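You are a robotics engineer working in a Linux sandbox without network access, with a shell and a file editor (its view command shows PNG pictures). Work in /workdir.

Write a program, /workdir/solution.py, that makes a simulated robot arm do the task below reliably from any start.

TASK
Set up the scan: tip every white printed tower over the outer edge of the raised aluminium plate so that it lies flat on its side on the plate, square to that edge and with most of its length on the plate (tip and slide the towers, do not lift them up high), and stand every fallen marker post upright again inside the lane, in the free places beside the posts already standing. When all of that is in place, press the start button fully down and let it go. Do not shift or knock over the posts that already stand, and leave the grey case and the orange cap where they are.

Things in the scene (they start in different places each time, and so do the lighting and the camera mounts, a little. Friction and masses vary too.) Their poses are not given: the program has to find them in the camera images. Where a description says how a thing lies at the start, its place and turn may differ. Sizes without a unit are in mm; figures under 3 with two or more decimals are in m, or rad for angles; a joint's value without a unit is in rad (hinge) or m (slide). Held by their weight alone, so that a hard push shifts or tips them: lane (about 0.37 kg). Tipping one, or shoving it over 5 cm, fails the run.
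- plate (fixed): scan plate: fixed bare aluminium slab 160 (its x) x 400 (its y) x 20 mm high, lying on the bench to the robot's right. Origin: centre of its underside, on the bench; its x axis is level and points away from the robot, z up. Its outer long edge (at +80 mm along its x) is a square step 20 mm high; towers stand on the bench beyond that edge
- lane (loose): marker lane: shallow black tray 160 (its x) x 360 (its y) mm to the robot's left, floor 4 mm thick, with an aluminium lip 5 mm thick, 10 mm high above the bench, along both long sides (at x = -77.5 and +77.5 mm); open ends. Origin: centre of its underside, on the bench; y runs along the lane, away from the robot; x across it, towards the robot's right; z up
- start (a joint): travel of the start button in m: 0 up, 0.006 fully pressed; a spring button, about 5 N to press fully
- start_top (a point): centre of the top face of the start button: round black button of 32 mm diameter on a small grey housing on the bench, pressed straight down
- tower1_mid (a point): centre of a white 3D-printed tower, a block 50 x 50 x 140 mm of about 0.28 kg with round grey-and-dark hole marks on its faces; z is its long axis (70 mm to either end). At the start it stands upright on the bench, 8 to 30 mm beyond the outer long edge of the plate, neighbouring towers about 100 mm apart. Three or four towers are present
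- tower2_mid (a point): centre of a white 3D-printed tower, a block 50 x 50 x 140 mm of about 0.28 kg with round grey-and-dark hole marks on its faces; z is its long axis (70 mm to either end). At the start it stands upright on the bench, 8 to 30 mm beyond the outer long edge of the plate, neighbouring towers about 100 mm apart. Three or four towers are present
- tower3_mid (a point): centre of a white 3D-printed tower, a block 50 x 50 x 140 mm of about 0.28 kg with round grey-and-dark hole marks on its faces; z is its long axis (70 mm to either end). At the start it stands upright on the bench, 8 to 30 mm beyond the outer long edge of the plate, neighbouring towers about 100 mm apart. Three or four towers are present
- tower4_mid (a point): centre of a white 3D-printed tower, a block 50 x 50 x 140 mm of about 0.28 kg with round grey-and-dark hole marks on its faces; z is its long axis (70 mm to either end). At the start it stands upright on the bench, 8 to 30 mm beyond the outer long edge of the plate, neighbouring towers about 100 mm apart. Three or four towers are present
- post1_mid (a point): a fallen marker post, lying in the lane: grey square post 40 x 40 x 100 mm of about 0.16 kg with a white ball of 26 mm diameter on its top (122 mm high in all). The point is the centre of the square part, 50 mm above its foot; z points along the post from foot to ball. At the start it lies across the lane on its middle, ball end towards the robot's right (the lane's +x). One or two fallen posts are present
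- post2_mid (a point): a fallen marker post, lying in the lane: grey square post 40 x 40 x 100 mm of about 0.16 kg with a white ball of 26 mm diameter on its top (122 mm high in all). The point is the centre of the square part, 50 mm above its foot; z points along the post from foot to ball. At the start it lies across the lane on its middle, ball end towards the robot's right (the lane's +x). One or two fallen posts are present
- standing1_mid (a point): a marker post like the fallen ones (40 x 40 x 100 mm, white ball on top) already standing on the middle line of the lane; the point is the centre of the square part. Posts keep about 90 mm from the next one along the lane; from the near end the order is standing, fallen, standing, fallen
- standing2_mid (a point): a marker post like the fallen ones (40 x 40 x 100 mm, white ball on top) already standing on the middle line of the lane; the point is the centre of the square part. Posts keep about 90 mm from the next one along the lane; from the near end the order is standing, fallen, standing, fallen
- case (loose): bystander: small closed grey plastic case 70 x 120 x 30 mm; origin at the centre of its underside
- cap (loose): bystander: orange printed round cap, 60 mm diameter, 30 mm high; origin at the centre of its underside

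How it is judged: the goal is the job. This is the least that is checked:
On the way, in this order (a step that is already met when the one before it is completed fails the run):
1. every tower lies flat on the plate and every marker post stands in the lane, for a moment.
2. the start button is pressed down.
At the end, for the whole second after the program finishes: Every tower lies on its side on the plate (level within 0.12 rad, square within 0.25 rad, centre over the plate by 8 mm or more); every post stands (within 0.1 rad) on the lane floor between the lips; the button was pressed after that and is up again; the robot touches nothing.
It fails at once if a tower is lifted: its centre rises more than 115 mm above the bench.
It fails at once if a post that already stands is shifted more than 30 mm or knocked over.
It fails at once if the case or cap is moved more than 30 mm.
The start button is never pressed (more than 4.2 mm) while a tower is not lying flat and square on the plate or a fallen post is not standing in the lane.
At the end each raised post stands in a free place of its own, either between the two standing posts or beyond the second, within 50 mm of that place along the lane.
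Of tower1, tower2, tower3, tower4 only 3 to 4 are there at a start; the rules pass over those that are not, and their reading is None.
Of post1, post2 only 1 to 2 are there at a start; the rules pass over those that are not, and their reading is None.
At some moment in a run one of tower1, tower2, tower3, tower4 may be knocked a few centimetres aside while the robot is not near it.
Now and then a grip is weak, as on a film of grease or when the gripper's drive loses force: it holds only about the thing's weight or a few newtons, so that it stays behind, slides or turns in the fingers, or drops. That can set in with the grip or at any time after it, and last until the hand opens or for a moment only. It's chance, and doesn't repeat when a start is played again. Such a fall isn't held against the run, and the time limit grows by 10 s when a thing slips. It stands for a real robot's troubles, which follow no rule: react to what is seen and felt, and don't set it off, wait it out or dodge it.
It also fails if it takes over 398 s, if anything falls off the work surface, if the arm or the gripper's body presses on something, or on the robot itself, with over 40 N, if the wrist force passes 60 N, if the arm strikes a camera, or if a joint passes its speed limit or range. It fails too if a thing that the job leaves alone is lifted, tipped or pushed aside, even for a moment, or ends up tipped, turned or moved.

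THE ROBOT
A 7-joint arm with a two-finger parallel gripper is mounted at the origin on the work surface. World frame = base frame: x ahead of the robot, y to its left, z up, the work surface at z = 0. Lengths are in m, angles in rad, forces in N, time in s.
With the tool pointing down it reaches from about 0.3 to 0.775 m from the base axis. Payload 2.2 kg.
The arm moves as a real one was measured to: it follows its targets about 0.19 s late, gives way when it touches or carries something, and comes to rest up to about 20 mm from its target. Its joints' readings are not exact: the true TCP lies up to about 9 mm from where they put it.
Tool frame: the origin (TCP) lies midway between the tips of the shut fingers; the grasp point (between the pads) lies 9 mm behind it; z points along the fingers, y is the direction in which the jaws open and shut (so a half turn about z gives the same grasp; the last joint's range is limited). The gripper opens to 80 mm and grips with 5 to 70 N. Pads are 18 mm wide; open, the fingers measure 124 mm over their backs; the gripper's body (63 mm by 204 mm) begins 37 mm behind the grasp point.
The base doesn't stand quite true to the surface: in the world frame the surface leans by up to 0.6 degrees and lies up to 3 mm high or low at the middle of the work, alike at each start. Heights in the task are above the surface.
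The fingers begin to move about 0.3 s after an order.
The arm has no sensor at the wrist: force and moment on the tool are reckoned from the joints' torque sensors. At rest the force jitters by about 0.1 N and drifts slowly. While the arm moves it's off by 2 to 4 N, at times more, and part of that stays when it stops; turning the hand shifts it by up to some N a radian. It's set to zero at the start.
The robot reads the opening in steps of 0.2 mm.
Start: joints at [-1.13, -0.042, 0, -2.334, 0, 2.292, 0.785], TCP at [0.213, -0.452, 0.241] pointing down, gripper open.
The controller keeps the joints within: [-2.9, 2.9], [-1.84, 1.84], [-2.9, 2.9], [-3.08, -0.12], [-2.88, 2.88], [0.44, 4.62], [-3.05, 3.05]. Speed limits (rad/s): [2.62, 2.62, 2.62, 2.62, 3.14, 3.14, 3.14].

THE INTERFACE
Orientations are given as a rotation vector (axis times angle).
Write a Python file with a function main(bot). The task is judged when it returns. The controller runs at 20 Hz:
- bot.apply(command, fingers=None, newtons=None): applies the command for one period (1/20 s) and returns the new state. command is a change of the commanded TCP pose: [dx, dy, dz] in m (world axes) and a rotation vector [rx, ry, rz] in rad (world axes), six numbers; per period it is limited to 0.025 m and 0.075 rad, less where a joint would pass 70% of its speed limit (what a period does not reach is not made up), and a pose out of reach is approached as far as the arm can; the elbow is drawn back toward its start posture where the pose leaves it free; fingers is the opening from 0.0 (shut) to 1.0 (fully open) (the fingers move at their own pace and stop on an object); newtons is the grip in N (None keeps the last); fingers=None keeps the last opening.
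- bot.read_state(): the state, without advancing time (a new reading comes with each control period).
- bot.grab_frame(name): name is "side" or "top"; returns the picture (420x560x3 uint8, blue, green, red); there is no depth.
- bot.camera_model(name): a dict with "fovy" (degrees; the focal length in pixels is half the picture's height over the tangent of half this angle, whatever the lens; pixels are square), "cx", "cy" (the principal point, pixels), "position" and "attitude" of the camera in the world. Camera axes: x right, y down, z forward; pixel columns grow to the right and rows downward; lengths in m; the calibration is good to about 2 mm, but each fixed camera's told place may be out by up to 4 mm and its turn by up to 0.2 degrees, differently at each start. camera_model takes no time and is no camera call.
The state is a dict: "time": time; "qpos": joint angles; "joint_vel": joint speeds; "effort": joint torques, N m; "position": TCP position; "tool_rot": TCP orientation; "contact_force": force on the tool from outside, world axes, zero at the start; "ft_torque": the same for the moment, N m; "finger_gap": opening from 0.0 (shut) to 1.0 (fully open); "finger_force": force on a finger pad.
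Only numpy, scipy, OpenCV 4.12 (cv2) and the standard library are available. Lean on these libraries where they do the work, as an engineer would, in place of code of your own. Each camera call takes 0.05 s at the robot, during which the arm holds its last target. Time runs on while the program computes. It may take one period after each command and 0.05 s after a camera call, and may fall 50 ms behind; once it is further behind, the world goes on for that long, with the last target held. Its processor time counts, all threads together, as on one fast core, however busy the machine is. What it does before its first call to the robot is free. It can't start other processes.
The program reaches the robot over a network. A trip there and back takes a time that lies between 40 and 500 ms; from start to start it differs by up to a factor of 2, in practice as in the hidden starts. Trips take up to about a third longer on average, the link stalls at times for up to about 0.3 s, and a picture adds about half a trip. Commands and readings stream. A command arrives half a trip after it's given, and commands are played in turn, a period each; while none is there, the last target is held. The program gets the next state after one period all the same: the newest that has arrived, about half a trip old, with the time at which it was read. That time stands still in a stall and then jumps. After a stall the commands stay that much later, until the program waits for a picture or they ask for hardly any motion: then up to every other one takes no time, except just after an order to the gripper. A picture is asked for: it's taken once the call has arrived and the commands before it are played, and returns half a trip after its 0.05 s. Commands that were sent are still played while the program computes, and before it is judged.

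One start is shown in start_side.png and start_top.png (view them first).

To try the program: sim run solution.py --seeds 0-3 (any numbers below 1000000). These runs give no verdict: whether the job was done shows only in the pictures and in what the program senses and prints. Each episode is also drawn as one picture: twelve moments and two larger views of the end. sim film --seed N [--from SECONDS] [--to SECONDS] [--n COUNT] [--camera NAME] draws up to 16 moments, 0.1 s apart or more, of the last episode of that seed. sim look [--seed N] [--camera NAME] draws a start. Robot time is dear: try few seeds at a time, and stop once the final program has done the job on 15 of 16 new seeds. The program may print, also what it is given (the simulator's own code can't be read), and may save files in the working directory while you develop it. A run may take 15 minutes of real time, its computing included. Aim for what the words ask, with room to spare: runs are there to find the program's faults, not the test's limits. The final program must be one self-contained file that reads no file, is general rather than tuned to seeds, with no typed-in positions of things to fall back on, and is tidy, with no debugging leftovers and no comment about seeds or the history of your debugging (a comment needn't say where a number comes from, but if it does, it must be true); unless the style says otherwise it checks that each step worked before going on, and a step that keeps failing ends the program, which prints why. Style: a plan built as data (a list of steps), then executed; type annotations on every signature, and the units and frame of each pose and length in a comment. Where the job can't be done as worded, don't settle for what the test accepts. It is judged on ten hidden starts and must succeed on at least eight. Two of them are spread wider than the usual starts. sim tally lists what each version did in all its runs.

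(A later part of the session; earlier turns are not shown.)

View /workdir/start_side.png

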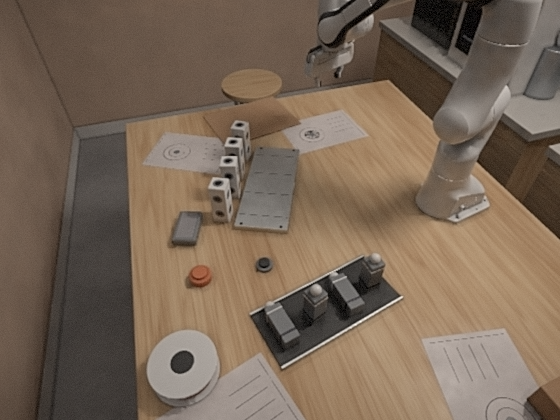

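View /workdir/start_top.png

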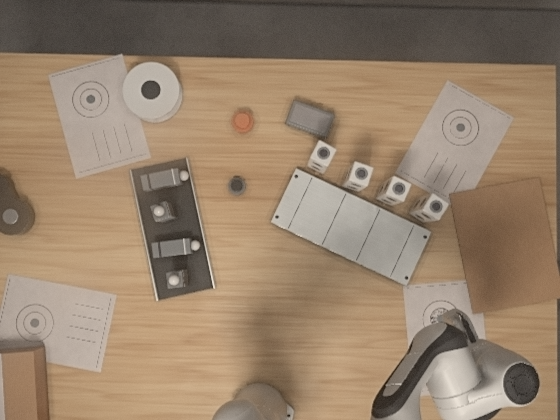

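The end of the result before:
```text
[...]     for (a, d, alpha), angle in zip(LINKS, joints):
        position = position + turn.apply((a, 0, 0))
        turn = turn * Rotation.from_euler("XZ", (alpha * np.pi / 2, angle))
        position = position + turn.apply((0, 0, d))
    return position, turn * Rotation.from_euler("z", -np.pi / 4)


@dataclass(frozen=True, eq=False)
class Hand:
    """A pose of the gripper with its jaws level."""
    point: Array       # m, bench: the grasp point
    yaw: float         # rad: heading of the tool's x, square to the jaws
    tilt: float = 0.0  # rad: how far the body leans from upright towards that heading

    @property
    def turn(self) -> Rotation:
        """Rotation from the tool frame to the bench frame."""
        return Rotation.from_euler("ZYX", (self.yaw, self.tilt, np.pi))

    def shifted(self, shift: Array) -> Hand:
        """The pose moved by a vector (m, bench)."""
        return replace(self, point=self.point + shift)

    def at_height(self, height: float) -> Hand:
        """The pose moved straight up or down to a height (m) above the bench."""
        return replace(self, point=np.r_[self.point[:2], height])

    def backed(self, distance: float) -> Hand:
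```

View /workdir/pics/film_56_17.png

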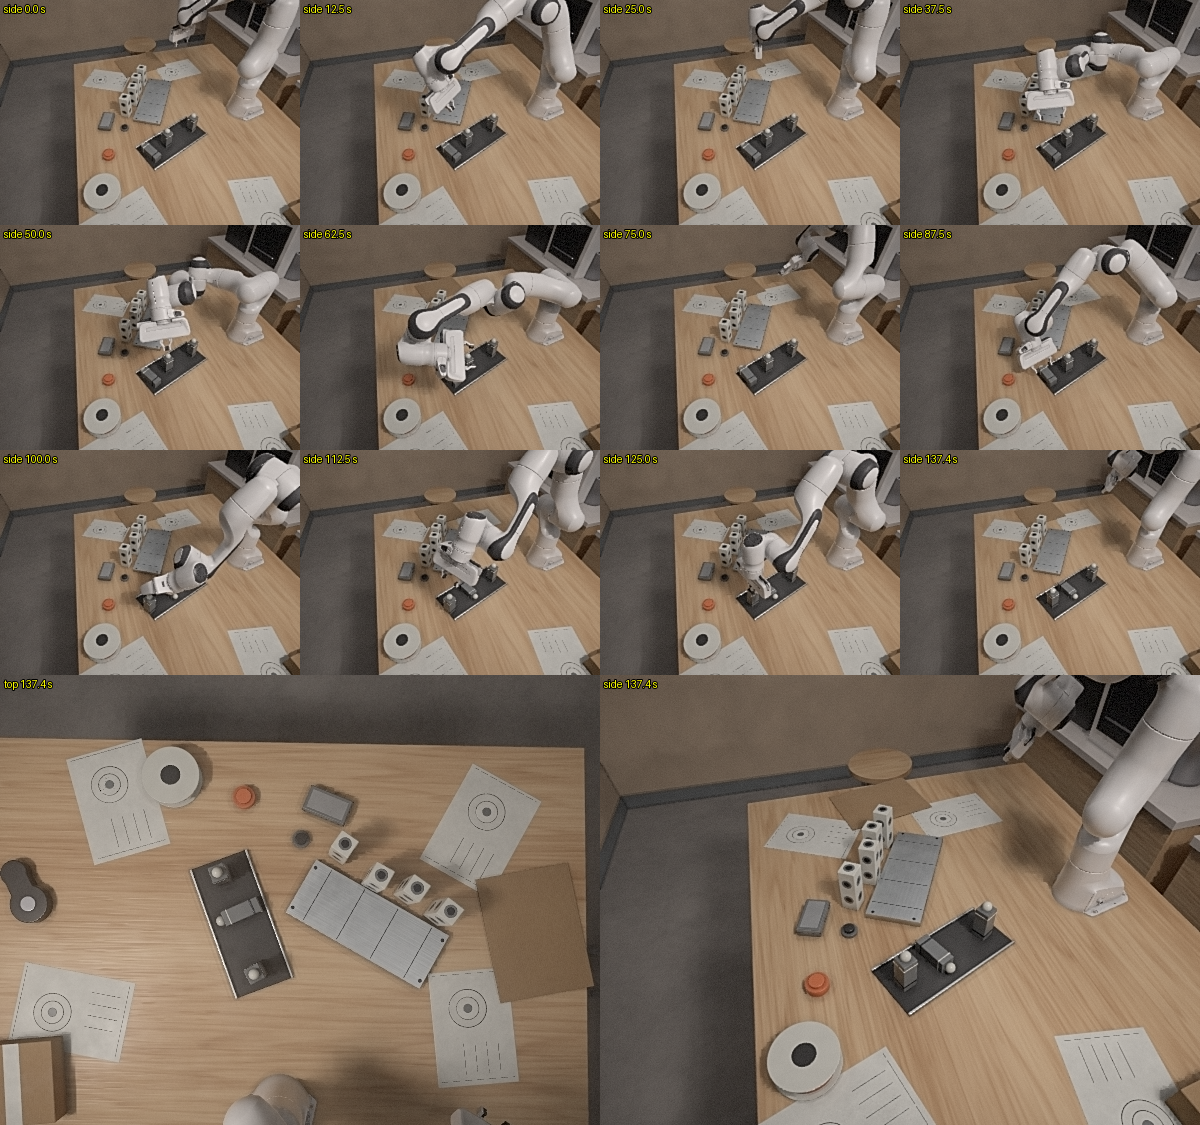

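```bash
cd /workdir && sed -n 520,920p solution.py
```

```bash
cd /workdir && sed -n 920,1400p solution.py; echo ------; diff solution.py dev2.py
```

```text
    def backed(self, distance: float) -> Hand:
        """The pose drawn back along the fingers by a distance (m)."""
        return self.shifted(-distance * self.turn.apply(UP))


def half_turns(hand: Hand) -> int:
    """How many half turns of the tool bring the last joint nearest to mid-range."""
    return round((np.arctan2(hand.point[1], hand.point[0]) + np.pi / 4 - hand.yaw) / np.pi)


def unwound(path: Sequence[Hand]) -> list[Hand]:
    """The same grasps with the tool half-turned, all alike, to suit the last joint."""
    turns = half_turns(path[len(path) // 2])
    return [Hand(hand.point, hand.yaw + turns * np.pi, hand.tilt * (-1) ** turns) for hand in path]


class Arm:
    """Moves the hand along paths, correcting for the arm's sag and friction as it goes."""

    def __init__(self, bot: Any) -> None:
        self.bot = bot
        self.state = bot.read_state()
        self.offset = np.zeros(3)  # m: the arm's own reading of a point minus its bench place
        self.trim = np.zeros(6)    # m and rad, base: commanded minus wanted TCP pose
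        self.measured = tcp_pose(self.state["qpos"] + JOINT_ZEROS)  # m and rotation, base
        self.sent = np.array(self.state["position"]), Rotation.from_rotvec(self.state["tool_rot"])
        self.trail = deque([self.sent], maxlen=12)  # wanted TCP poses that the arm may still be at
        yaw, tilt, _ = self.sent[1].as_euler("ZYX")
        self.hand = Hand(self.sent[0], yaw, tilt).backed(TIP_AHEAD)  # the pose last asked for
        self.gap, self.newtons = FULL_GAP, 20.0

    def grasp_point(self) -> Array:
        """Where the grasp point is, m, bench."""
        position, turn = self.measured
        return position - TIP_AHEAD * turn.apply(UP) - self.offset

    def force(self) -> Array:
        """The force on the tool, N, base."""
        return np.array(self.state["contact_force"])

    def opening(self) -> float:
        """The gap between the pads, m."""
        return self.state["finger_gap"] * FULL_GAP

    def error(self, wanted: tuple[Array, Rotation]) -> Array:
        """A wanted TCP pose minus the measured one, m and rad, base."""
        position, turn = self.measured
        return np.r_[wanted[0] - position, (wanted[1] * turn.inv()).as_rotvec()]

    def tick(self, hand: Hand, gain: float | Array = 0.0) -> None:
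        """Ask for a pose for one period; the gain (1/s, per axis) trims what lies off the path."""
        turn = hand.turn
        position = hand.point + TIP_AHEAD * turn.apply(UP) + self.offset
        goal = position + self.trim[:3], Rotation.from_rotvec(self.trim[3:]) * turn
        command = np.r_[goal[0] - self.sent[0], (goal[1] * self.sent[1].inv()).as_rotvec()]
        before = self.state["time"]
        self.state = self.bot.apply(command, self.gap / FULL_GAP, self.newtons)
        self.measured = tcp_pose(self.state["qpos"] + JOINT_ZEROS)
        self.hand, self.sent = hand, goal
        self.trail.append((position, turn))
        if np.any(gain) and self.state["time"] > before:
            # Readings come late, so they are compared with the nearest recent pose.
            scale = np.array([1, 1, 1, TURN_ARM, TURN_ARM, TURN_ARM])
            error = min(map(self.error, self.trail), key=lambda e: np.linalg.norm(e * scale))
            self.trim += gain * PERIOD * np.clip(error, -0.008 / scale, 0.008 / scale)

    def wait(self, seconds: float) -> None:
        """Hold the pose."""
        for _ in range(round(seconds / PERIOD)):
            self.tick(self.hand)

    def follow(self, path: Sequence[Hand], speed: float, gain: float = 1.5,
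               watch: Callable[[], None] | None = None) -> None:
        """Move smoothly through the poses at up to a speed (m/s), calling watch every period."""
        knots = np.array([np.r_[hand.point, hand.yaw, hand.tilt] for hand in [self.hand, *path]])
        steps = np.diff(knots, axis=0)
        lengths = np.maximum(np.linalg.norm(steps[:, :3], axis=1),
                             1.6 * TURN_ARM * np.linalg.norm(steps[:, 3:], axis=1))
        along = np.r_[0, np.cumsum(lengths + 1e-9)]
        cruise = np.ones(int(along[-1] / speed / PERIOD) + 1)
        pace = np.convolve(cruise, np.hanning(8 + int(30 * speed)))
        for distance in np.cumsum(pace) / pace.sum() * along[-1]:
            pose = np.array([np.interp(distance, along, column) for column in knots.T])
            self.tick(Hand(pose[:3], *pose[3:]), gain)
            if watch:
                watch()

    def check_force(self) -> None:
        """Give way and fail the attempt if the tool meets a hard resistance."""
        newtons = np.linalg.norm(self.force())
        if newtons > FORCE_LIMIT:
            self.follow([self.hand.shifted(0.025 * self.force() / newtons)], BRISK, gain=0.0)
            raise StepFailed(f"the hand met {newtons:.0f} N")

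    def guarded(self, goal: Hand, speed: float) -> None:
        """Move straight to a pose near things at up to a speed (m/s), watching the force."""
        self.follow([goal], speed, watch=self.check_force)

    def settle(self, tolerance: float = 0.0015) -> None:
        """Trim until the hand rests within a tolerance (m) of the pose, for 3 s at most."""
        for count in range(60):
            self.tick(self.hand, 1.8)
            self.check_force()
            error = self.error(self.trail[-1])
            if (count > 6 and np.linalg.norm(error[:3]) < tolerance
                    and np.linalg.norm(error[3:]) < 12 * tolerance):
                return

    def travel(self, goal: Hand) -> None:
        """Swing round the base to above a pose, clear of everything on the bench."""
        start, end = (np.array([np.hypot(*hand.point[:2]), np.arctan2(*hand.point[1::-1]),
                                hand.yaw, hand.tilt]) for hand in (self.hand, goal))
        arc = [Hand(np.array([r * np.cos(a), r * np.sin(a), SAFE_HEIGHT]), yaw, tilt)
               for r, a, yaw, tilt in np.linspace(start, end, 12)]
        self.follow(arc, FAST, gain=0.0)

    def set_fingers(self, gap: float, newtons: float) -> None:
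        """Order an opening (m) and a grip (N) and wait until the fingers have stopped."""
        self.gap, self.newtons = gap, newtons
        self.wait(0.5)
        recent = deque(maxlen=5)
        for _ in range(50):
            before = self.state["time"]
            self.tick(self.hand)
            if self.state["time"] > before:
                recent.append(self.opening())
            stopped = len(recent) == recent.maxlen and np.ptp(recent) < 0.0005
            gripping = gap < self.opening() and self.state["finger_force"] > 1
            if stopped and (gripping or abs(self.opening() - gap) < 0.002):
                return


# ------------------------------------------------------------------- clearance and paths

MARGIN = 0.018       # m: room that is ample between the gripper and a thing
FINGER_PLAY = 0.025  # m: how much wider than a thing the jaws open for it
EASY_REACH = 0.690   # m, from shoulder to wrist; the arm is straight at 0.72


@dataclass(frozen=True, eq=False)
class Box:
    """A box in the tool frame."""
    centre: Array  # m
    size: Array    # m
    axes: Array = field(default_factory=lambda: np.eye(3))

    def distance(self, points: Array) -> float:
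        """The least signed distance (m) to points in the tool frame."""
        beyond = np.abs((points - self.centre) @ self.axes) - self.size / 2
        return float((np.linalg.norm(np.maximum(beyond, 0), axis=1)
                      + np.minimum(beyond.max(axis=1), 0)).min())


def gripper_boxes(gap: float) -> list[Box]:
    """Three boxes for the body and the wrist, then four for the fingers at an opening (m)."""
    parts = [((0, 0, -0.072), (0.063, 0.204, 0.070)), ((0, 0, -0.135), (0.092, 0.190, 0.060)),
             ((0, 0, -0.235), (0.130, 0.280, 0.140))]
    for side in (-1, 1):
        parts += [((0, side * (gap / 2 + 0.0075), -0.002), (0.018, 0.015, 0.022)),
                  ((0, side * (gap / 2 + 0.011), -0.025), (0.021, 0.022, 0.024))]
    return [Box(np.array(centre), np.array(size)) for centre, size in parts]


def held_box(thing: Thing, grasp: Hand) -> Box:
    """The box that a thing fills when held by a grasp."""
    axes = grasp.turn.as_matrix()
    return Box((thing.centre - grasp.point) @ axes, np.array(thing.model.size), axes.T @ thing.axes)


def surface_points(things: Iterable[Thing]) -> Array:
    """Points (m, bench) on the tops, sides and balls of things."""
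    clouds = []
    for thing in things:
        half = np.array(thing.model.size) / 2
        grid = np.array(list(product(*(np.linspace(-h, h, int(h / 0.005) + 2) for h in half))))
        local = grid[(np.abs(grid[:, :2]) == half[:2]).any(axis=1) | (grid[:, 2] == half[2])]
        if thing.model.ball is not None:
            rays = np.array(list(product((-1, -0.4, 0.4, 1), repeat=3)))
            rays *= BALL_RADIUS / np.linalg.norm(rays, axis=1, keepdims=True)
            local = np.vstack([local, thing.model.ball + rays])
        clouds.append(thing.centre + local @ thing.axes.T)
    return np.vstack(clouds)


def clearance(path: Iterable[Hand], boxes: Sequence[Box], obstacles: Array) -> float:
    """The least distance (m) from the boxes to the obstacle points along a path."""
    clouds = ((obstacles - hand.point) @ hand.turn.as_matrix() for hand in path)
    return min(box.distance(cloud) for cloud in clouds for box in boxes)


def between(start: Hand, end: Hand, share: float) -> Hand:
    """The pose a share (0 to 1) of the way from start to end."""
    return Hand(start.point + (end.point - start.point) * share,
                start.yaw + (end.yaw - start.yaw) * share,
                start.tilt + (end.tilt - start.tilt) * share)


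def descent(hand: Hand) -> list[Hand]:
    """Poses on the way straight down to a pose."""
    return [hand.shifted(UP * height) for height in (0.09, 0.06, 0.03, 0.0)]


def carry_path(start: Hand, end: Hand, load: Box, floor: float, obstacles: Array) -> list[Hand]:
    """From start to above end, as low as keeps the load over a floor height (m) and all clear."""
    boxes = [*gripper_boxes(load.size[1]), load]
    corners = load.centre + box_corners(load.size) @ load.axes.T
    at_start, at_end = (clearance([hand], boxes, obstacles) - 0.001 for hand in (start, end))
    path = []
    for share in np.linspace(0, 1, 16):
        hand = between(start, end, share)
        hand = hand.at_height(floor - hand.turn.apply(corners)[:, 2].min())
        enough = min(MARGIN, at_start + 0.04 * share, at_end + 0.04 * (1 - share))
        while (clearance([hand], boxes[:3], obstacles) < enough
               or clearance([hand], boxes[3:], obstacles) < min(0.004, enough)):
            hand = hand.shifted(UP * 0.003)
        path.append(hand)
    heights = np.array([hand.point[2] for hand in path])
    humped = np.minimum(np.maximum.accumulate(heights), np.maximum.accumulate(heights[::-1])[::-1])
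    return [hand.at_height(height) for hand, height in zip(path, humped)]


def tipping_path(tower: Thing, plate: Thing, slot: float) -> list[Hand]:
    """Grasp, slide to the step, roll over it and slide home, at a slot (m, the plate's y).

    The hand stays upright and the tower pivots between the pads, resting on the step.
    """
    out, up = TOWER_GRASP
    yaw = plate.yaw + wrap(tower.yaw - plate.yaw, np.pi / 2)
    grasp = Hand(replace(tower, yaw=yaw).at(out, 0, up), yaw)
    path = [grasp, grasp.shifted(UP * 0.003)]
    across = TOWER_WIDTH / 2 + out
    for angle in np.linspace(0, np.pi / 2, 19):
        sin, cos = np.sin(angle), np.cos(angle)
        overhang = min((PLATE_TOP - 0.003) / cos, 0.027)  # keeps the foot just off the bench
        x = PLATE_EDGE - (up - overhang) * sin + across * cos
        z = PLATE_TOP + (up - overhang) * cos + across * sin
        path.append(Hand(plate.at(x, slot, z), plate.yaw))
    home = plate.at(0.005 - (up - TOWER_LENGTH / 2), slot, path[-1].point[2])
    return [*path, Hand(home, plate.yaw)]


def tipping_room(tower: Thing, path: Sequence[Hand], obstacles: Array) -> float:
    """The least room (m) that the gripper, and the tower as it slides, have on a tipping path."""
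    slide = [between(path[1], path[2], share) for share in np.linspace(0, 1, 6)]
    load = held_box(tower, path[0])
    return min(clearance([path[0], path[-1]], gripper_boxes(TOWER_WIDTH + FINGER_PLAY), obstacles),
               clearance(slide + path[3:], gripper_boxes(TOWER_WIDTH), obstacles),
               clearance(slide, [load], obstacles) + 0.004)


def overreach(hand: Hand) -> float:
    """How much further (m) than is comfortable a pose takes the wrist from the shoulder."""
    fingers = hand.turn.apply(UP)
    offset, length, _ = LINKS[-1]
    reach = hand.point - (length - TIP_AHEAD) * fingers - LINKS[0][1] * UP
    sideways = np.linalg.norm(np.cross(reach, fingers)) - offset
    return max(0.0, float(np.hypot(reach @ fingers, sideways)) - EASY_REACH)


def raising_ends(post: Thing, goal: Thing, obstacles: Array) -> tuple[float, Hand, Hand]:
    """The room (m), the grasp and the end pose of the best way to stand a lying post at goal.

    The hand leans over the ball, so that its body passes beside the standing posts, and a
    quarter turn about the jaws leaves it leaning the other way. Where that is too far to
    reach, it also swings round to lean along the lane.
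    """
    ahead, up = POST_GRASP
    boxes = gripper_boxes(POST_WIDTH + FINGER_PLAY)
    options = []
    for tilt, swing in product(np.arange(0.65, 1.01, 0.05), (0, -np.pi / 2, np.pi / 2)):
        yaw = post.yaw + wrap(goal.yaw - post.yaw, np.pi) + swing
        start = Hand(post.centre + post.axes @ (ahead, 0, up), post.yaw, tilt)
        aside = 0.010 * np.cos(swing)  # m off the lane's middle, for more room
        end = Hand(replace(goal, yaw=yaw).at(-up - aside, 0, goal.centre[2] + ahead),
                   yaw, tilt - np.pi / 2 - post.pitch)
        room = clearance([*descent(start), end], boxes, obstacles)
        merit = (min(room, MARGIN) - 0.01 * abs(tilt - 0.75) - 0.005 * abs(swing)
                 - 0.5 * max(overreach(start), overreach(end)))
        options.append((merit, (room, start, end)))
    return max(options, key=lambda option: option[0])[1]


def righting_end(end: Hand, lean: float, obstacles: Array) -> Hand:
    """The pose that stands a post which would lean by an angle (rad) at the planned end pose.

    The hand comes out more upright, so it may have to stand aside or turn across the lane.
    """
    tilt = end.tilt - np.sign(end.tilt) * lean
    heading = np.array([np.cos(end.yaw), np.sin(end.yaw), 0.0])
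    boxes = gripper_boxes(POST_WIDTH + FINGER_PLAY)
    options = [Hand(end.point + heading * np.sign(end.tilt) * aside, end.yaw + turn, tilt)
               for turn in (0, np.pi / 2) for aside in (0, 0.012, 0.024, -0.03)]
    return max(options, key=lambda hand: min(clearance(descent(hand), boxes, obstacles), 0.013))


def span(thing: Thing, grasp: Hand) -> tuple[float, float]:
    """The gap (m) between pads that grip a thing squarely, and as askew as the grasp is."""
    if thing.model is STANDING_POST:  # taken by its ball
        return 2 * BALL_RADIUS, 2 * BALL_RADIUS
    width, skew = thing.model.size[1], abs(wrap(grasp.yaw - thing.yaw, np.pi / 2))
    return width, width / np.cos(skew) + PAD_BLOCK[0] * np.tan(skew)


def opening_for(thing: Thing, grasp: Hand) -> float:
    """How far (m) the jaws open for a grasp."""
    return min(span(thing, grasp)[1] + FINGER_PLAY, FULL_GAP)


def shifting_ends(thing: Thing, goal: Thing, obstacles: Array) -> tuple[float, Hand, Hand]:
    """The room (m), the grasp and the end pose of the roomiest way to move a thing to goal.

    A post may be gripped askew. The pads may or may not square it, so half the skew is allowed for.
    """
    if thing.model is STANDING_TOWER:  # grasps: x, z (m, thing frame); yaw, skew, tilt (rad)
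        grasps = [(0, 0.052, yaw, 0, 0) for yaw in (0, np.pi / 2)]
    elif thing.model is STANDING_POST:
        grasps = [(0, BALL_AHEAD + 0.004, yaw, 0, 0) for yaw in (0, np.pi / 2)]
    elif thing.model is LYING_TOWER:
        holds = [(0, 0), (-0.05, 0), (0.05, 0), (-0.05, -0.45), (0.05, 0.45)]
        grasps = [(x, 0.008, 0, 0, tilt) for x, tilt in holds]
    else:
        holds = [(0, 0), *((side * 0.039, side * tilt) for tilt in (0.7, 0.9) for side in (1, -1))]
        grasps = [(x, POST_GRASP[1], 0, skew, tilt)
                  for skew in (0, -0.2, 0.2, -0.4, 0.4, -0.6, 0.6) for x, tilt in holds]
    symmetry = np.pi / 2 if thing.model in (STANDING_TOWER, STANDING_POST) else np.pi
    goal = replace(goal, yaw=thing.yaw + wrap(goal.yaw - thing.yaw, symmetry))
    options = []
    for x, z, yaw, skew, tilt in grasps:
        start, end = (Hand(at.centre + at.axes @ (x, 0, z), at.yaw + yaw + askew, tilt + at.pitch)
                      for at, askew in ((thing, skew), (goal, skew / 2)))
        boxes = gripper_boxes(opening_for(thing, start))
        room = clearance(descent(start) + descent(end), boxes, obstacles)
        options.append((min(room, 0.012) - 0.005 * abs(skew), (room, start, end)))
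    return max(options, key=lambda option: option[0])[1]


def relaying(post: Thing, place: Thing, obstacles: Array) -> tuple[float, Thing]:
    """The room (m) for moving a lying post to a better pose at its place, and that pose.

    The nearer it lies to square across the lane, the better.
    """
    askew = wrap(post.yaw - place.yaw, np.pi)
    ballward = np.sign(np.cos(post.yaw - place.yaw))
    # Poses to try, best first: rad off square, and m off the lane's middle towards the ball.
    poses = ((0, 0.010), (0, 0), (0.4, 0.020), (0.4, 0), (0.7, 0.022), (0.7, -0.030))
    goals = [replace(place, centre=place.at(x * ballward, 0, place.centre[2]),
                     yaw=post.yaw - askew + np.sign(askew) * yaw)
             for yaw, x in poses if yaw < abs(askew) + 0.1]
    goals = [goal for goal in goals if np.linalg.norm(goal.centre - post.centre) > 0.004
             or abs(goal.yaw - post.yaw) > 0.08]
    options = []
    for goal in goals:
        options.append((shifting_ends(post, goal, obstacles)[0], goal))
        if options[-1][0] > 0.008:
            break
    return max(options, key=lambda option: option[0])


# --------------------------------------------------------------------------------- scene

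CAMERAS = ("top", "side")
SLOTS = (0.15, 0.05, -0.05, -0.15)  # m, the plate's y: where the towers are laid


def pair_up(positions: Sequence[float], places: Sequence[float]) -> dict[int, int]:
    """For each place that gets one, the index of its nearest position (m), none used twice."""
    return dict(zip(*linear_sum_assignment(np.subtract.outer(places, positions) ** 2)))


class Scene:
    """What the cameras last showed, with the arm out of the way."""

    def __init__(self, bot: Any) -> None:
        self.bot = bot
        pictures = [bot.grab_frame(name) for name in CAMERAS]
        told = [told_camera(bot.camera_model(name), len(picture))
                for name, picture in zip(CAMERAS, pictures)]
        views = [View.of(camera, picture) for camera, picture in zip(told, pictures)]
        plate, lane = find_fixtures(views[0])
        views = align_cameras(told, views, [plate, lane], 7.0)
        things = [refine(views, plate), *find_towers(views, plate), *find_posts(views, lane)]
        self.views = align_cameras(told, views, things, 2.0)
        top = self.views[0]
        self.plate, self.lane = refine([top], plate), refine([top], lane)
        self.case, self.cap = find_slab(top, CASE), find_round(self.views, CAP, self.lane, [])
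        self.towers = find_towers(self.views, self.plate)
        posts = find_posts(self.views, self.lane)
        self.markers = [post for post in posts if post.model is STANDING_POST]  # to be left alone
        self.posts = [post for post in posts if post.model is LYING_POST]       # to be raised
        if not (len(self.towers) in (3, 4) and len(self.markers) == 2
                and len(self.posts) in (1, 2)):
            raise StepFailed(f"saw {len(self.towers)} towers, {len(self.markers)} standing posts "
                             f"and {len(self.posts)} fallen posts")
        self.tower_count = len(self.towers)
        self.button = self.find_button()
        near, far = sorted(self.lane.local(marker.centre)[1] for marker in self.markers)
        self.places = ((near + far) / 2, far + POST_PITCH)  # m, the lane's y: the free places

    def snap(self) -> list[View]:
        """Fresh views from both cameras."""
        return [View.of(view.camera, self.bot.grab_frame(name))
```

```text
        return [View.of(view.camera, self.bot.grab_frame(name))
                for view, name in zip(self.views, CAMERAS)]

    def update(self) -> None:
        """Find the towers and posts again; all of them must be accounted for."""
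        self.views = self.snap()
        towers = find_towers(self.views, self.plate)
        if len(towers) < self.tower_count:  # one that is known to be there may be in glare
            towers = find_towers(self.views, self.plate, 0.48)[:self.tower_count]
        posts = [post for post in find_posts(self.views, self.lane)
                 if not any(overlap(post, marker) for marker in self.markers)]
        if len(towers) < self.tower_count or len(posts) < len(self.posts):
            raise StepFailed(f"only {len(towers)} of {self.tower_count} towers and "
                             f"{len(posts)} of {len(self.posts)} posts are to be seen")
        self.towers, self.posts = towers[:len(SLOTS)], posts[:len(self.posts)]
        self.button = self.find_button() or self.button

    def find_button(self) -> Thing | None:
        """The start button, unless it is hidden."""
        return find_round(self.views, BUTTON, self.lane, [self.plate, *self.things()])

    def things(self) -> list[Thing]:
        """Every loose thing that the arm might touch."""
        return list(filter(None, [*self.towers, *self.posts, *self.markers, self.case, self.cap]))

    def obstacles(self, but: Thing) -> Array:
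        """Surface points (m, bench) of the loose things and the button around a thing."""
        return surface_points(thing for thing in [*self.things(), self.button]
                              if thing not in (but, None)
                              and np.linalg.norm(thing.centre - but.centre) < 0.5)

    def slotted_towers(self) -> list[tuple[Thing, float]]:
        """Each tower with the slot (m, the plate's y) that it belongs in."""
        pairs = pair_up([self.plate.local(tower.centre)[1] for tower in self.towers], SLOTS)
        return [(self.towers[index], SLOTS[slot]) for slot, index in pairs.items()]

    def post_for(self, place: int) -> Thing | None:
        """The post that belongs in a free place, if any."""
        pairs = pair_up([self.lane.local(post.centre)[1] for post in self.posts], self.places)
        return self.posts[pairs[place]] if place in pairs else None

    def tower_lies_well(self, tower: Thing) -> bool:
        """Whether a tower lies flat, square and well over the plate."""
        x, y, _ = self.plate.local(tower.centre)
        return (tower.model is LYING_TOWER and abs(x) < PLATE_EDGE - 0.025 and abs(y) < 0.18
                and abs(tower.centre[2] - PLATE_TOP - TOWER_WIDTH / 2) < 0.010
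                and abs(tower.pitch) < 0.12 and abs(wrap(tower.yaw - self.plate.yaw, np.pi)) < 0.15)

    def summary(self) -> str:
        """Where the towers and the posts are: x, y (mm) in the plate's and the lane's frame."""
        return "; ".join(
            "{} at {:.0f}, {:.0f}".format(thing.model.name, *1000 * site.local(thing.centre)[:2])
            for site, things in ((self.plate, self.towers), (self.lane, self.posts))
            for thing in things)

    def towers_done(self, count: int) -> bool:
        """Whether that many towers lie well, or all if there are fewer."""
        return sum(map(self.tower_lies_well, self.towers)) >= min(count, len(self.towers))

    def place_done(self, place: int) -> bool:
        """Whether a free place's post, if it has one, stands there clear of the lips."""
        post = self.post_for(place)
        if post is None:
            return True
        x, y, _ = self.lane.local(post.centre)
        return (post.model is STANDING_POST and abs(x) < LANE_INSIDE - 0.032
                and abs(y - self.places[place]) < 0.030)


# -------------------------------------------------------------------------------- skills

PARK = Hand(np.array([0.057, -0.467, SAFE_HEIGHT]), -0.67)  # m and rad, bench: hides no work
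TOWER_CEILING = 0.100  # m above the bench: a tower's centre is never planned higher
POST_CARRY = 0.014  # m above the bench: a carried post stays just clear of the lane's lips
PIVOT_GRIP, FIRM_GRIP = 14.0, 45.0  # N: lets a tower turn between the pads; holds a thing fast


def showing_poses(views: Sequence[View], site: Thing) -> list[Hand]:
    """Poses near a site that show both cameras the pads against a light ground, best first."""
    window = np.array(list(product(range(-12, 13, 3), repeat=2)))  # px
    levels = [np.median(view.channels[..., 0]) for view in views]
    options = []
    for radius, bearing in product(np.arange(0.52, 0.67, 0.02), np.arange(-0.7, 0.7, 0.04)):
        point = np.array([radius * np.cos(bearing), radius * np.sin(bearing), SAFE_HEIGHT])
        yaw = np.arctan2(*(point - views[1].camera.position)[1::-1])  # fingers towards the camera
        if abs(yaw - bearing + np.pi / 2) < 0.55:  # pointing along the arm would twist its wrist
            darkest = min(view.sample(view.camera.project(point) + window)[:, 0].min() - level
                          for view, level in zip(views, levels))
            merit = min(darkest, -0.15) - np.linalg.norm((point - site.centre)[:2])
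            options.append((merit, Hand(point, yaw, 1.2)))
    return [hand for _, hand in sorted(options, key=lambda option: -option[0])[::4]]


class Job:
    """The skills that the plan is made of."""

    def __init__(self, arm: Arm, scene: Scene) -> None:
        self.arm, self.scene = arm, scene
        self.offsets: dict[Model, Array] = {}  # the arm's offset (m) at the plate and the lane
        self.showings = {site.model: cycle(showing_poses(scene.views, site))
                         for site in (scene.plate, scene.lane)}
        self.righted: set[int] = set()  # a misread lean must not topple the same post twice
        self.pressed = False

    def approach(self, hand: Hand, gap: float) -> None:
        """Go to above a pose, opening the jaws to a gap (m) on the way."""
        self.arm.gap = gap
        self.arm.travel(hand)
        self.arm.settle(0.003)

    def withdraw(self) -> None:
        """Let go, rise, and leave the cameras a clear view."""
        arm = self.arm
        if arm.gap == 0 and arm.opening() > 0.01:
            arm.set_fingers(min(arm.opening() + FINGER_PLAY, FULL_GAP), arm.newtons)
        if arm.hand.point[2] < 0.17:
            arm.follow([arm.hand.shifted(UP * 0.030)], 0.03, gain=2.0)
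            arm.follow([arm.hand.at_height(0.19)], BRISK)
        arm.travel(PARK)
        arm.wait(0.3)

    def press_down(self, newtons: float, depth: float) -> float:
        """Creep down, by a depth (m) at most, until the tool meets a force (N); then ease off.

        Returns the height (m) of the grasp point at that force.
        """
        arm = self.arm
        rest, lowest = arm.force()[2], arm.grasp_point()[2] - depth
        all_but_height = np.array([1.5, 1.5, 0.0, 1.0, 1.0, 1.0])  # trim gains, 1/s
        while arm.grasp_point()[2] > lowest and arm.hand.point[2] > lowest - 0.040:
            arm.tick(arm.hand.shifted(-UP * CREEP * PERIOD), all_but_height)
            if arm.force()[2] - rest > newtons:
                height = arm.grasp_point()[2]
                arm.follow([arm.hand.at_height(height - 0.001)], SLOW, gain=0.0)
                return height
        raise StepFailed("nothing met the hand on its way down")

    def sight_hand(self, site: Thing) -> Array:
        """The arm's offset (m) near a thing, found by showing the shut pads to both cameras."""
        arm = self.arm
        arm.offset = np.zeros(3)
        self.approach(next(self.showings[site.model]), 0.0)
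        arm.wait(0.5)
        views = self.scene.snap()
        arm.wait(PERIOD)
        point, turn = arm.grasp_point(), arm.measured[1]
        pixels, scores = zip(*(find_pads(view, point, turn) for view in views))
        fit = least_squares(lambda offset: np.concatenate(
            [view.camera.project(point - offset) - pixel for view, pixel in zip(views, pixels)]),
            np.zeros(3))
        if min(scores) < 0.25 or np.abs(fit.fun).max() > 0.8 or np.linalg.norm(fit.x) > 0.025:
            raise StepFailed("the cameras do not agree on where the pads are")
        return fit.x

    def calibrate(self, site: Thing, contact: Hand) -> None:
        """Measure the arm's offset at a site by sight, then its height by touch at a pose."""
        arm = self.arm
        arm.offset = self.sight_hand(site)
        above = contact.shifted(UP * 0.018)
        arm.travel(above)
        arm.guarded(above, BRISK)
        arm.settle(0.003)
        error = self.press_down(6.0, 0.030) - contact.point[2]
        if abs(error) > 0.012:
            raise StepFailed(f"touch and sight differ by {error * 1000:.0f} mm in height")
        self.offsets[site.model] = arm.offset + UP * error

    def calibrate_at_plate(self) -> None:
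        """Measure the arm's offset at the plate, touching a bare part of it."""
        plate = self.scene.plate
        obstacles, boxes = self.scene.obstacles(but=plate), gripper_boxes(0.0)
        spots = [Hand(plate.at(x, y, PLATE_TOP + TIP_AHEAD), plate.yaw + turn)
                 for turn, x, y in product((0, np.pi / 2), (0, -0.05), (0, 0.1, -0.1))]
        self.calibrate(plate, max(spots, key=lambda hand: min(
            clearance([hand], boxes, obstacles), 0.03)))

    def calibrate_at_lane(self) -> None:
        """Measure the arm's offset at the lane, touching the middle of a fallen post."""
        lane, post = self.scene.lane, self.scene.posts[0]
        point = post.at(0, 0, LANE_FLOOR + POST_WIDTH + TIP_AHEAD)
        self.calibrate(lane, *unwound([Hand(point, lane.yaw + np.pi / 2)]))

    def take(self, thing: Thing, grasp: Hand, newtons: float) -> Callable[[], None]:
        """Grip a thing with a force (N); returns a check that it is still held."""
        arm = self.arm
        square, askew = span(thing, grasp)
        self.pressed = False
        self.approach(grasp, opening_for(thing, grasp))
        if thing.model is STANDING_TOWER:
            side_before, side_now = self.scene.views[1], self.scene.snap()[1]
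            if support(side_now, thing) < 0.5 * support(side_before, thing):
                raise StepFailed("the tower has moved since it was seen")
        arm.guarded(grasp.shifted(UP * 0.015), 0.09)
        arm.guarded(grasp, SLOW)
        arm.settle()
        arm.set_fingers(0.0, newtons)

        def check() -> None:
            if not square - 0.006 < arm.opening() < askew + 0.008:
                raise StepFailed(f"the {thing.model.name} is not held: the jaws are "
                                 f"{arm.opening() * 1000:.0f} mm apart")
            arm.check_force()

        check()
        return check

    def carry(self, path: Sequence[Hand], end: Hand, held: Callable[[], None]) -> None:
        """Carry what is held along a path and come to rest just above the end pose."""
        self.arm.follow([*path, end.shifted(UP * 0.008)], 0.06, watch=held)
        self.arm.settle()
        held()

    def set_down(self) -> None:
        """Lower what is held until it rests."""
        self.press_down(3.5, 0.016)

    def shift(self, thing: Thing, goal: Thing, obstacles: Array, floor: float,
              least_room: float) -> None:
        """Move a thing to a goal, its underside at a floor height (m), given the room (m)."""
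        room, start, end = shifting_ends(thing, goal, obstacles)
        if room < least_room:
            raise StepFailed(f"there is no room to grip the {thing.model.name}")
        path = carry_path(start, end, held_box(thing, start), floor, obstacles)
        highest = thing.centre[2] + max(hand.point[2] for hand in path) - start.point[2]
        if thing.model in (STANDING_TOWER, LYING_TOWER) and highest > TOWER_CEILING:
            raise StepFailed("the tower cannot be moved without lifting it high")
        start, *path, end = unwound([start, *path, end])
        self.carry(path, end, self.take(thing, start, FIRM_GRIP))
        self.set_down()

    def shift_tower(self, tower: Thing, slot: float) -> None:
        """Bring a tower to its slot (m): before the step if it stands, on the plate if it lies."""
        plate = self.scene.plate
        if tower.model is STANDING_TOWER:
            x, rest, floor = PLATE_EDGE + 0.045, 0.0, 0.005
        else:
            x, rest, floor = 0.005, PLATE_TOP, PLATE_TOP + 0.006
        goal = Thing(tower.model, plate.at(x, slot, rest + tower.model.size[2] / 2), plate.yaw)
        self.shift(tower, goal, self.scene.obstacles(but=tower), floor, -0.008)

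    def lay_tower(self) -> None:
        """Tip a tower that has room; else straighten one that lies badly or is in the way."""
        scene, towers = self.scene, self.scene.slotted_towers()
        self.arm.offset = self.offsets[PLATE]
        for tower, slot in towers:
            if tower.model is STANDING_TOWER:
                path = tipping_path(tower, scene.plate, slot)
                room = tipping_room(tower, path, scene.obstacles(but=tower))
                if room > 0.003:
                    return self.tip(tower, unwound(path))
        for tower, slot in towers:
            if tower.model is LYING_TOWER and not scene.tower_lies_well(tower):
                return self.shift_tower(tower, slot)
        self.shift_tower(*max(towers, key=lambda pair: abs(
            scene.plate.local(pair[0].centre)[1] - pair[1])))

    def tip(self, tower: Thing, path: Sequence[Hand]) -> None:
        """Take a standing tower lightly by its top and follow its tipping path."""
        held = self.take(tower, path[0], PIVOT_GRIP)
        self.arm.follow(path[1:], SLOW, watch=held)
        self.arm.wait(0.4)

    def raise_post(self, place: int) -> None:
        """Stand a free place's post there, or first move it to where it can be gripped."""
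        scene, post, lane = self.scene, self.scene.post_for(place), self.scene.lane
        self.arm.offset = self.offsets[LANE]

        def in_place(model: Model) -> Thing:
            centre = lane.at(0, scene.places[place], LANE_FLOOR + model.size[2] / 2)
            return Thing(model, centre, lane.yaw)

        obstacles = scene.obstacles(but=post)
        if post.model is STANDING_POST:
            return self.shift(post, in_place(STANDING_POST), obstacles, POST_CARRY, 0.002)
        between_lips = abs(lane.local(post.centre)[0]) < LANE_INSIDE - POST_LENGTH / 2
        if between_lips and abs(post.pitch) < 0.1:  # it lies flat on the floor
            post = Thing(LYING_POST, post.at(0, 0, LANE_FLOOR + POST_WIDTH / 2), post.yaw)
        room, start, end = raising_ends(post, in_place(STANDING_POST), obstacles)
        if room < 0.009:
            room_to_move, goal = relaying(post, in_place(LYING_POST), obstacles)
            room_after = raising_ends(goal, in_place(STANDING_POST), obstacles)[0]
            if room < 0.004 or min(room_to_move, room_after) > room + 0.002:
                return self.shift(post, goal, obstacles, POST_CARRY, 0.002)
        path = carry_path(start, end, held_box(post, start), POST_CARRY, obstacles)
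        start, *path, end = unwound([start, *path, end])
        held = self.take(post, start, FIRM_GRIP)
        self.carry(path, end, held)
        self.right_post(place, end, held, obstacles)
        self.set_down()

    def right_post(self, place: int, end: Hand, held: Callable[[], None], obstacles: Array) -> None:
        """Look whether the post has turned in the fingers on its way to the end pose; undo that."""
        hand = self.arm.hand
        sight = hand.point - self.scene.views[0].camera.position
        hidden = sight @ hand.turn.apply(UP) > np.cos(0.62) * np.linalg.norm(sight)
        if hidden or place in self.righted:
            return
        lean, post = find_held_post(self.scene.snap()[0], hand, end.yaw + np.pi * (end.tilt > 0))
        if lean > 0.17:
            print(f"         the post has turned {lean:.2f} rad in the fingers")
            self.righted.add(place)
            end = righting_end(end, lean, obstacles)
            path = carry_path(hand, end, held_box(post, hand), POST_CARRY, obstacles)
            self.carry(path, end, held)

    def press_button(self) -> None:
        """Press the start button onto its stop with the shut fingers."""
        arm, scene = self.arm, self.scene
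        if scene.button is None:
            raise StepFailed("the start button is not to be seen")
        arm.offset = (self.offsets[PLATE] + self.offsets[LANE]) / 2
        point = scene.button.at(0, 0, BUTTON_TOP + TIP_AHEAD)
        obstacles, boxes = scene.obstacles(but=scene.button), gripper_boxes(0.0)
        hand = max((Hand(point - UP * 0.008, yaw) for yaw in np.arange(0, np.pi, 0.2)),
                   key=lambda hand: clearance([hand], boxes, obstacles))
        above, = unwound([hand.at_height(point[2] + 0.015)])
        self.approach(above, 0.0)
        arm.guarded(above, BRISK)
        arm.settle()
        stroke = point[2] - self.press_down(13.0, 0.032)
        if abs(stroke - BUTTON_STROKE) > 0.004:
            raise StepFailed(f"the fingers stopped {stroke * 1000:.0f} mm below the button's top")
        self.pressed = True


# ---------------------------------------------------------------------------------- plan

ATTEMPTS = 5  # of a step, before the program gives up


@dataclass(frozen=True)
class Step:
    """A step of the plan: what to do, and how to tell that it is done."""
    name: str
    act: Callable[[], None]
    done: Callable[[], bool]


def build_plan(job: Job) -> list[Step]:
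    """The job as a list of steps."""
    scene = job.scene
    return [
        Step("calibrate at the lane", job.calibrate_at_lane, lambda: LANE in job.offsets),
        *(Step(f"raise the post of place {place + 1}", partial(job.raise_post, place),
               partial(scene.place_done, place)) for place in range(len(scene.places))),
        Step("calibrate at the plate", job.calibrate_at_plate, lambda: PLATE in job.offsets),
        *(Step(f"lay tower {count}", job.lay_tower, partial(scene.towers_done, count))
          for count in range(1, len(SLOTS) + 1)),
        Step("press the start button", job.press_button, lambda: job.pressed),
    ]


def persist(look: Callable[[], Any]) -> Any:
    """The result of a look, repeated if it fails."""
    for _ in range(2):
        try:
            return look()
        except StepFailed as trouble:
            print(f"looking again: {trouble}")
    return look()


def execute(plan: Sequence[Step], job: Job) -> None:
    """Do the first step that is not done and look again, until all are done."""
    attempts: Counter[str] = Counter()
    while step := next((step for step in plan if not step.done()), None):
        attempts[step.name] += 1
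        if attempts[step.name] > ATTEMPTS:
            raise StepFailed(f"could not {step.name} in {ATTEMPTS} attempts")
        print(f"{job.arm.state['time']:5.1f} s: {step.name}")
        try:
            step.act()
        except StepFailed as trouble:
            print(f"         went wrong: {trouble}")
        job.withdraw()
        persist(job.scene.update)


def main(bot: Any) -> None:
    """Do the job, or print why it was given up."""
    arm = Arm(bot)
    arm.travel(PARK)
    arm.wait(0.3)
    try:
        job = Job(arm, persist(partial(Scene, bot)))
        execute(build_plan(job), job)
        print(f"{arm.state['time']:5.1f} s: done: {job.scene.summary()}")
    except StepFailed as trouble:
        print(f"gave up: {trouble}")
------
1308a1309,1320
> _rp=Job.raise_post; N=[0]
> def rp(self,place):
>     N[0]+=1; sc=self.scene; post=sc.post_for(place); lane=sc.lane; self.arm.offset=self.offsets[LANE]; ob=sc.obstacles(post)
>     print(post.model.name,lane.local(post.centre).round(3),round(wrap(post.yaw-lane.yaw),2))
>     if N[0]==1:   # lay it askew, with a skewed grasp
>         post=Thing(LYING_POST,post.at(0,0,.024),post.yaw); a=Hand(post.centre+post.axes@(.039,0,.005),post.yaw-.4,.8); b=Hand(lane.at(.04,sc.places[1]+.012,.029),lane.yaw+.1,.8)
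>         p=carry_path(a,b,held_box(post,a),POST_CARRY,ob); print(clearance([a,b],gripper_boxes(.075),ob)); a,*p,b=unwound([a,*p,b]); h=self.take(post,a,45); print('gap',self.arm.opening()); self.carry(p,b,h); return self.set_down()
>     _rp(self,place)
>     if post.model is LYING_POST and self.arm.hand.point[2]>.07 and N[0]<9: N[0]=10; sc.places=(sc.places[0],sc.places[1]-.0); Scene.place_done=lambda s,k,f=Scene.place_done: f(s,k) and (N[0]>10 or k==0)
> Job.raise_post=rp
> _bp=build_plan
> def build_plan(job): return _bp(job)[:3]
```

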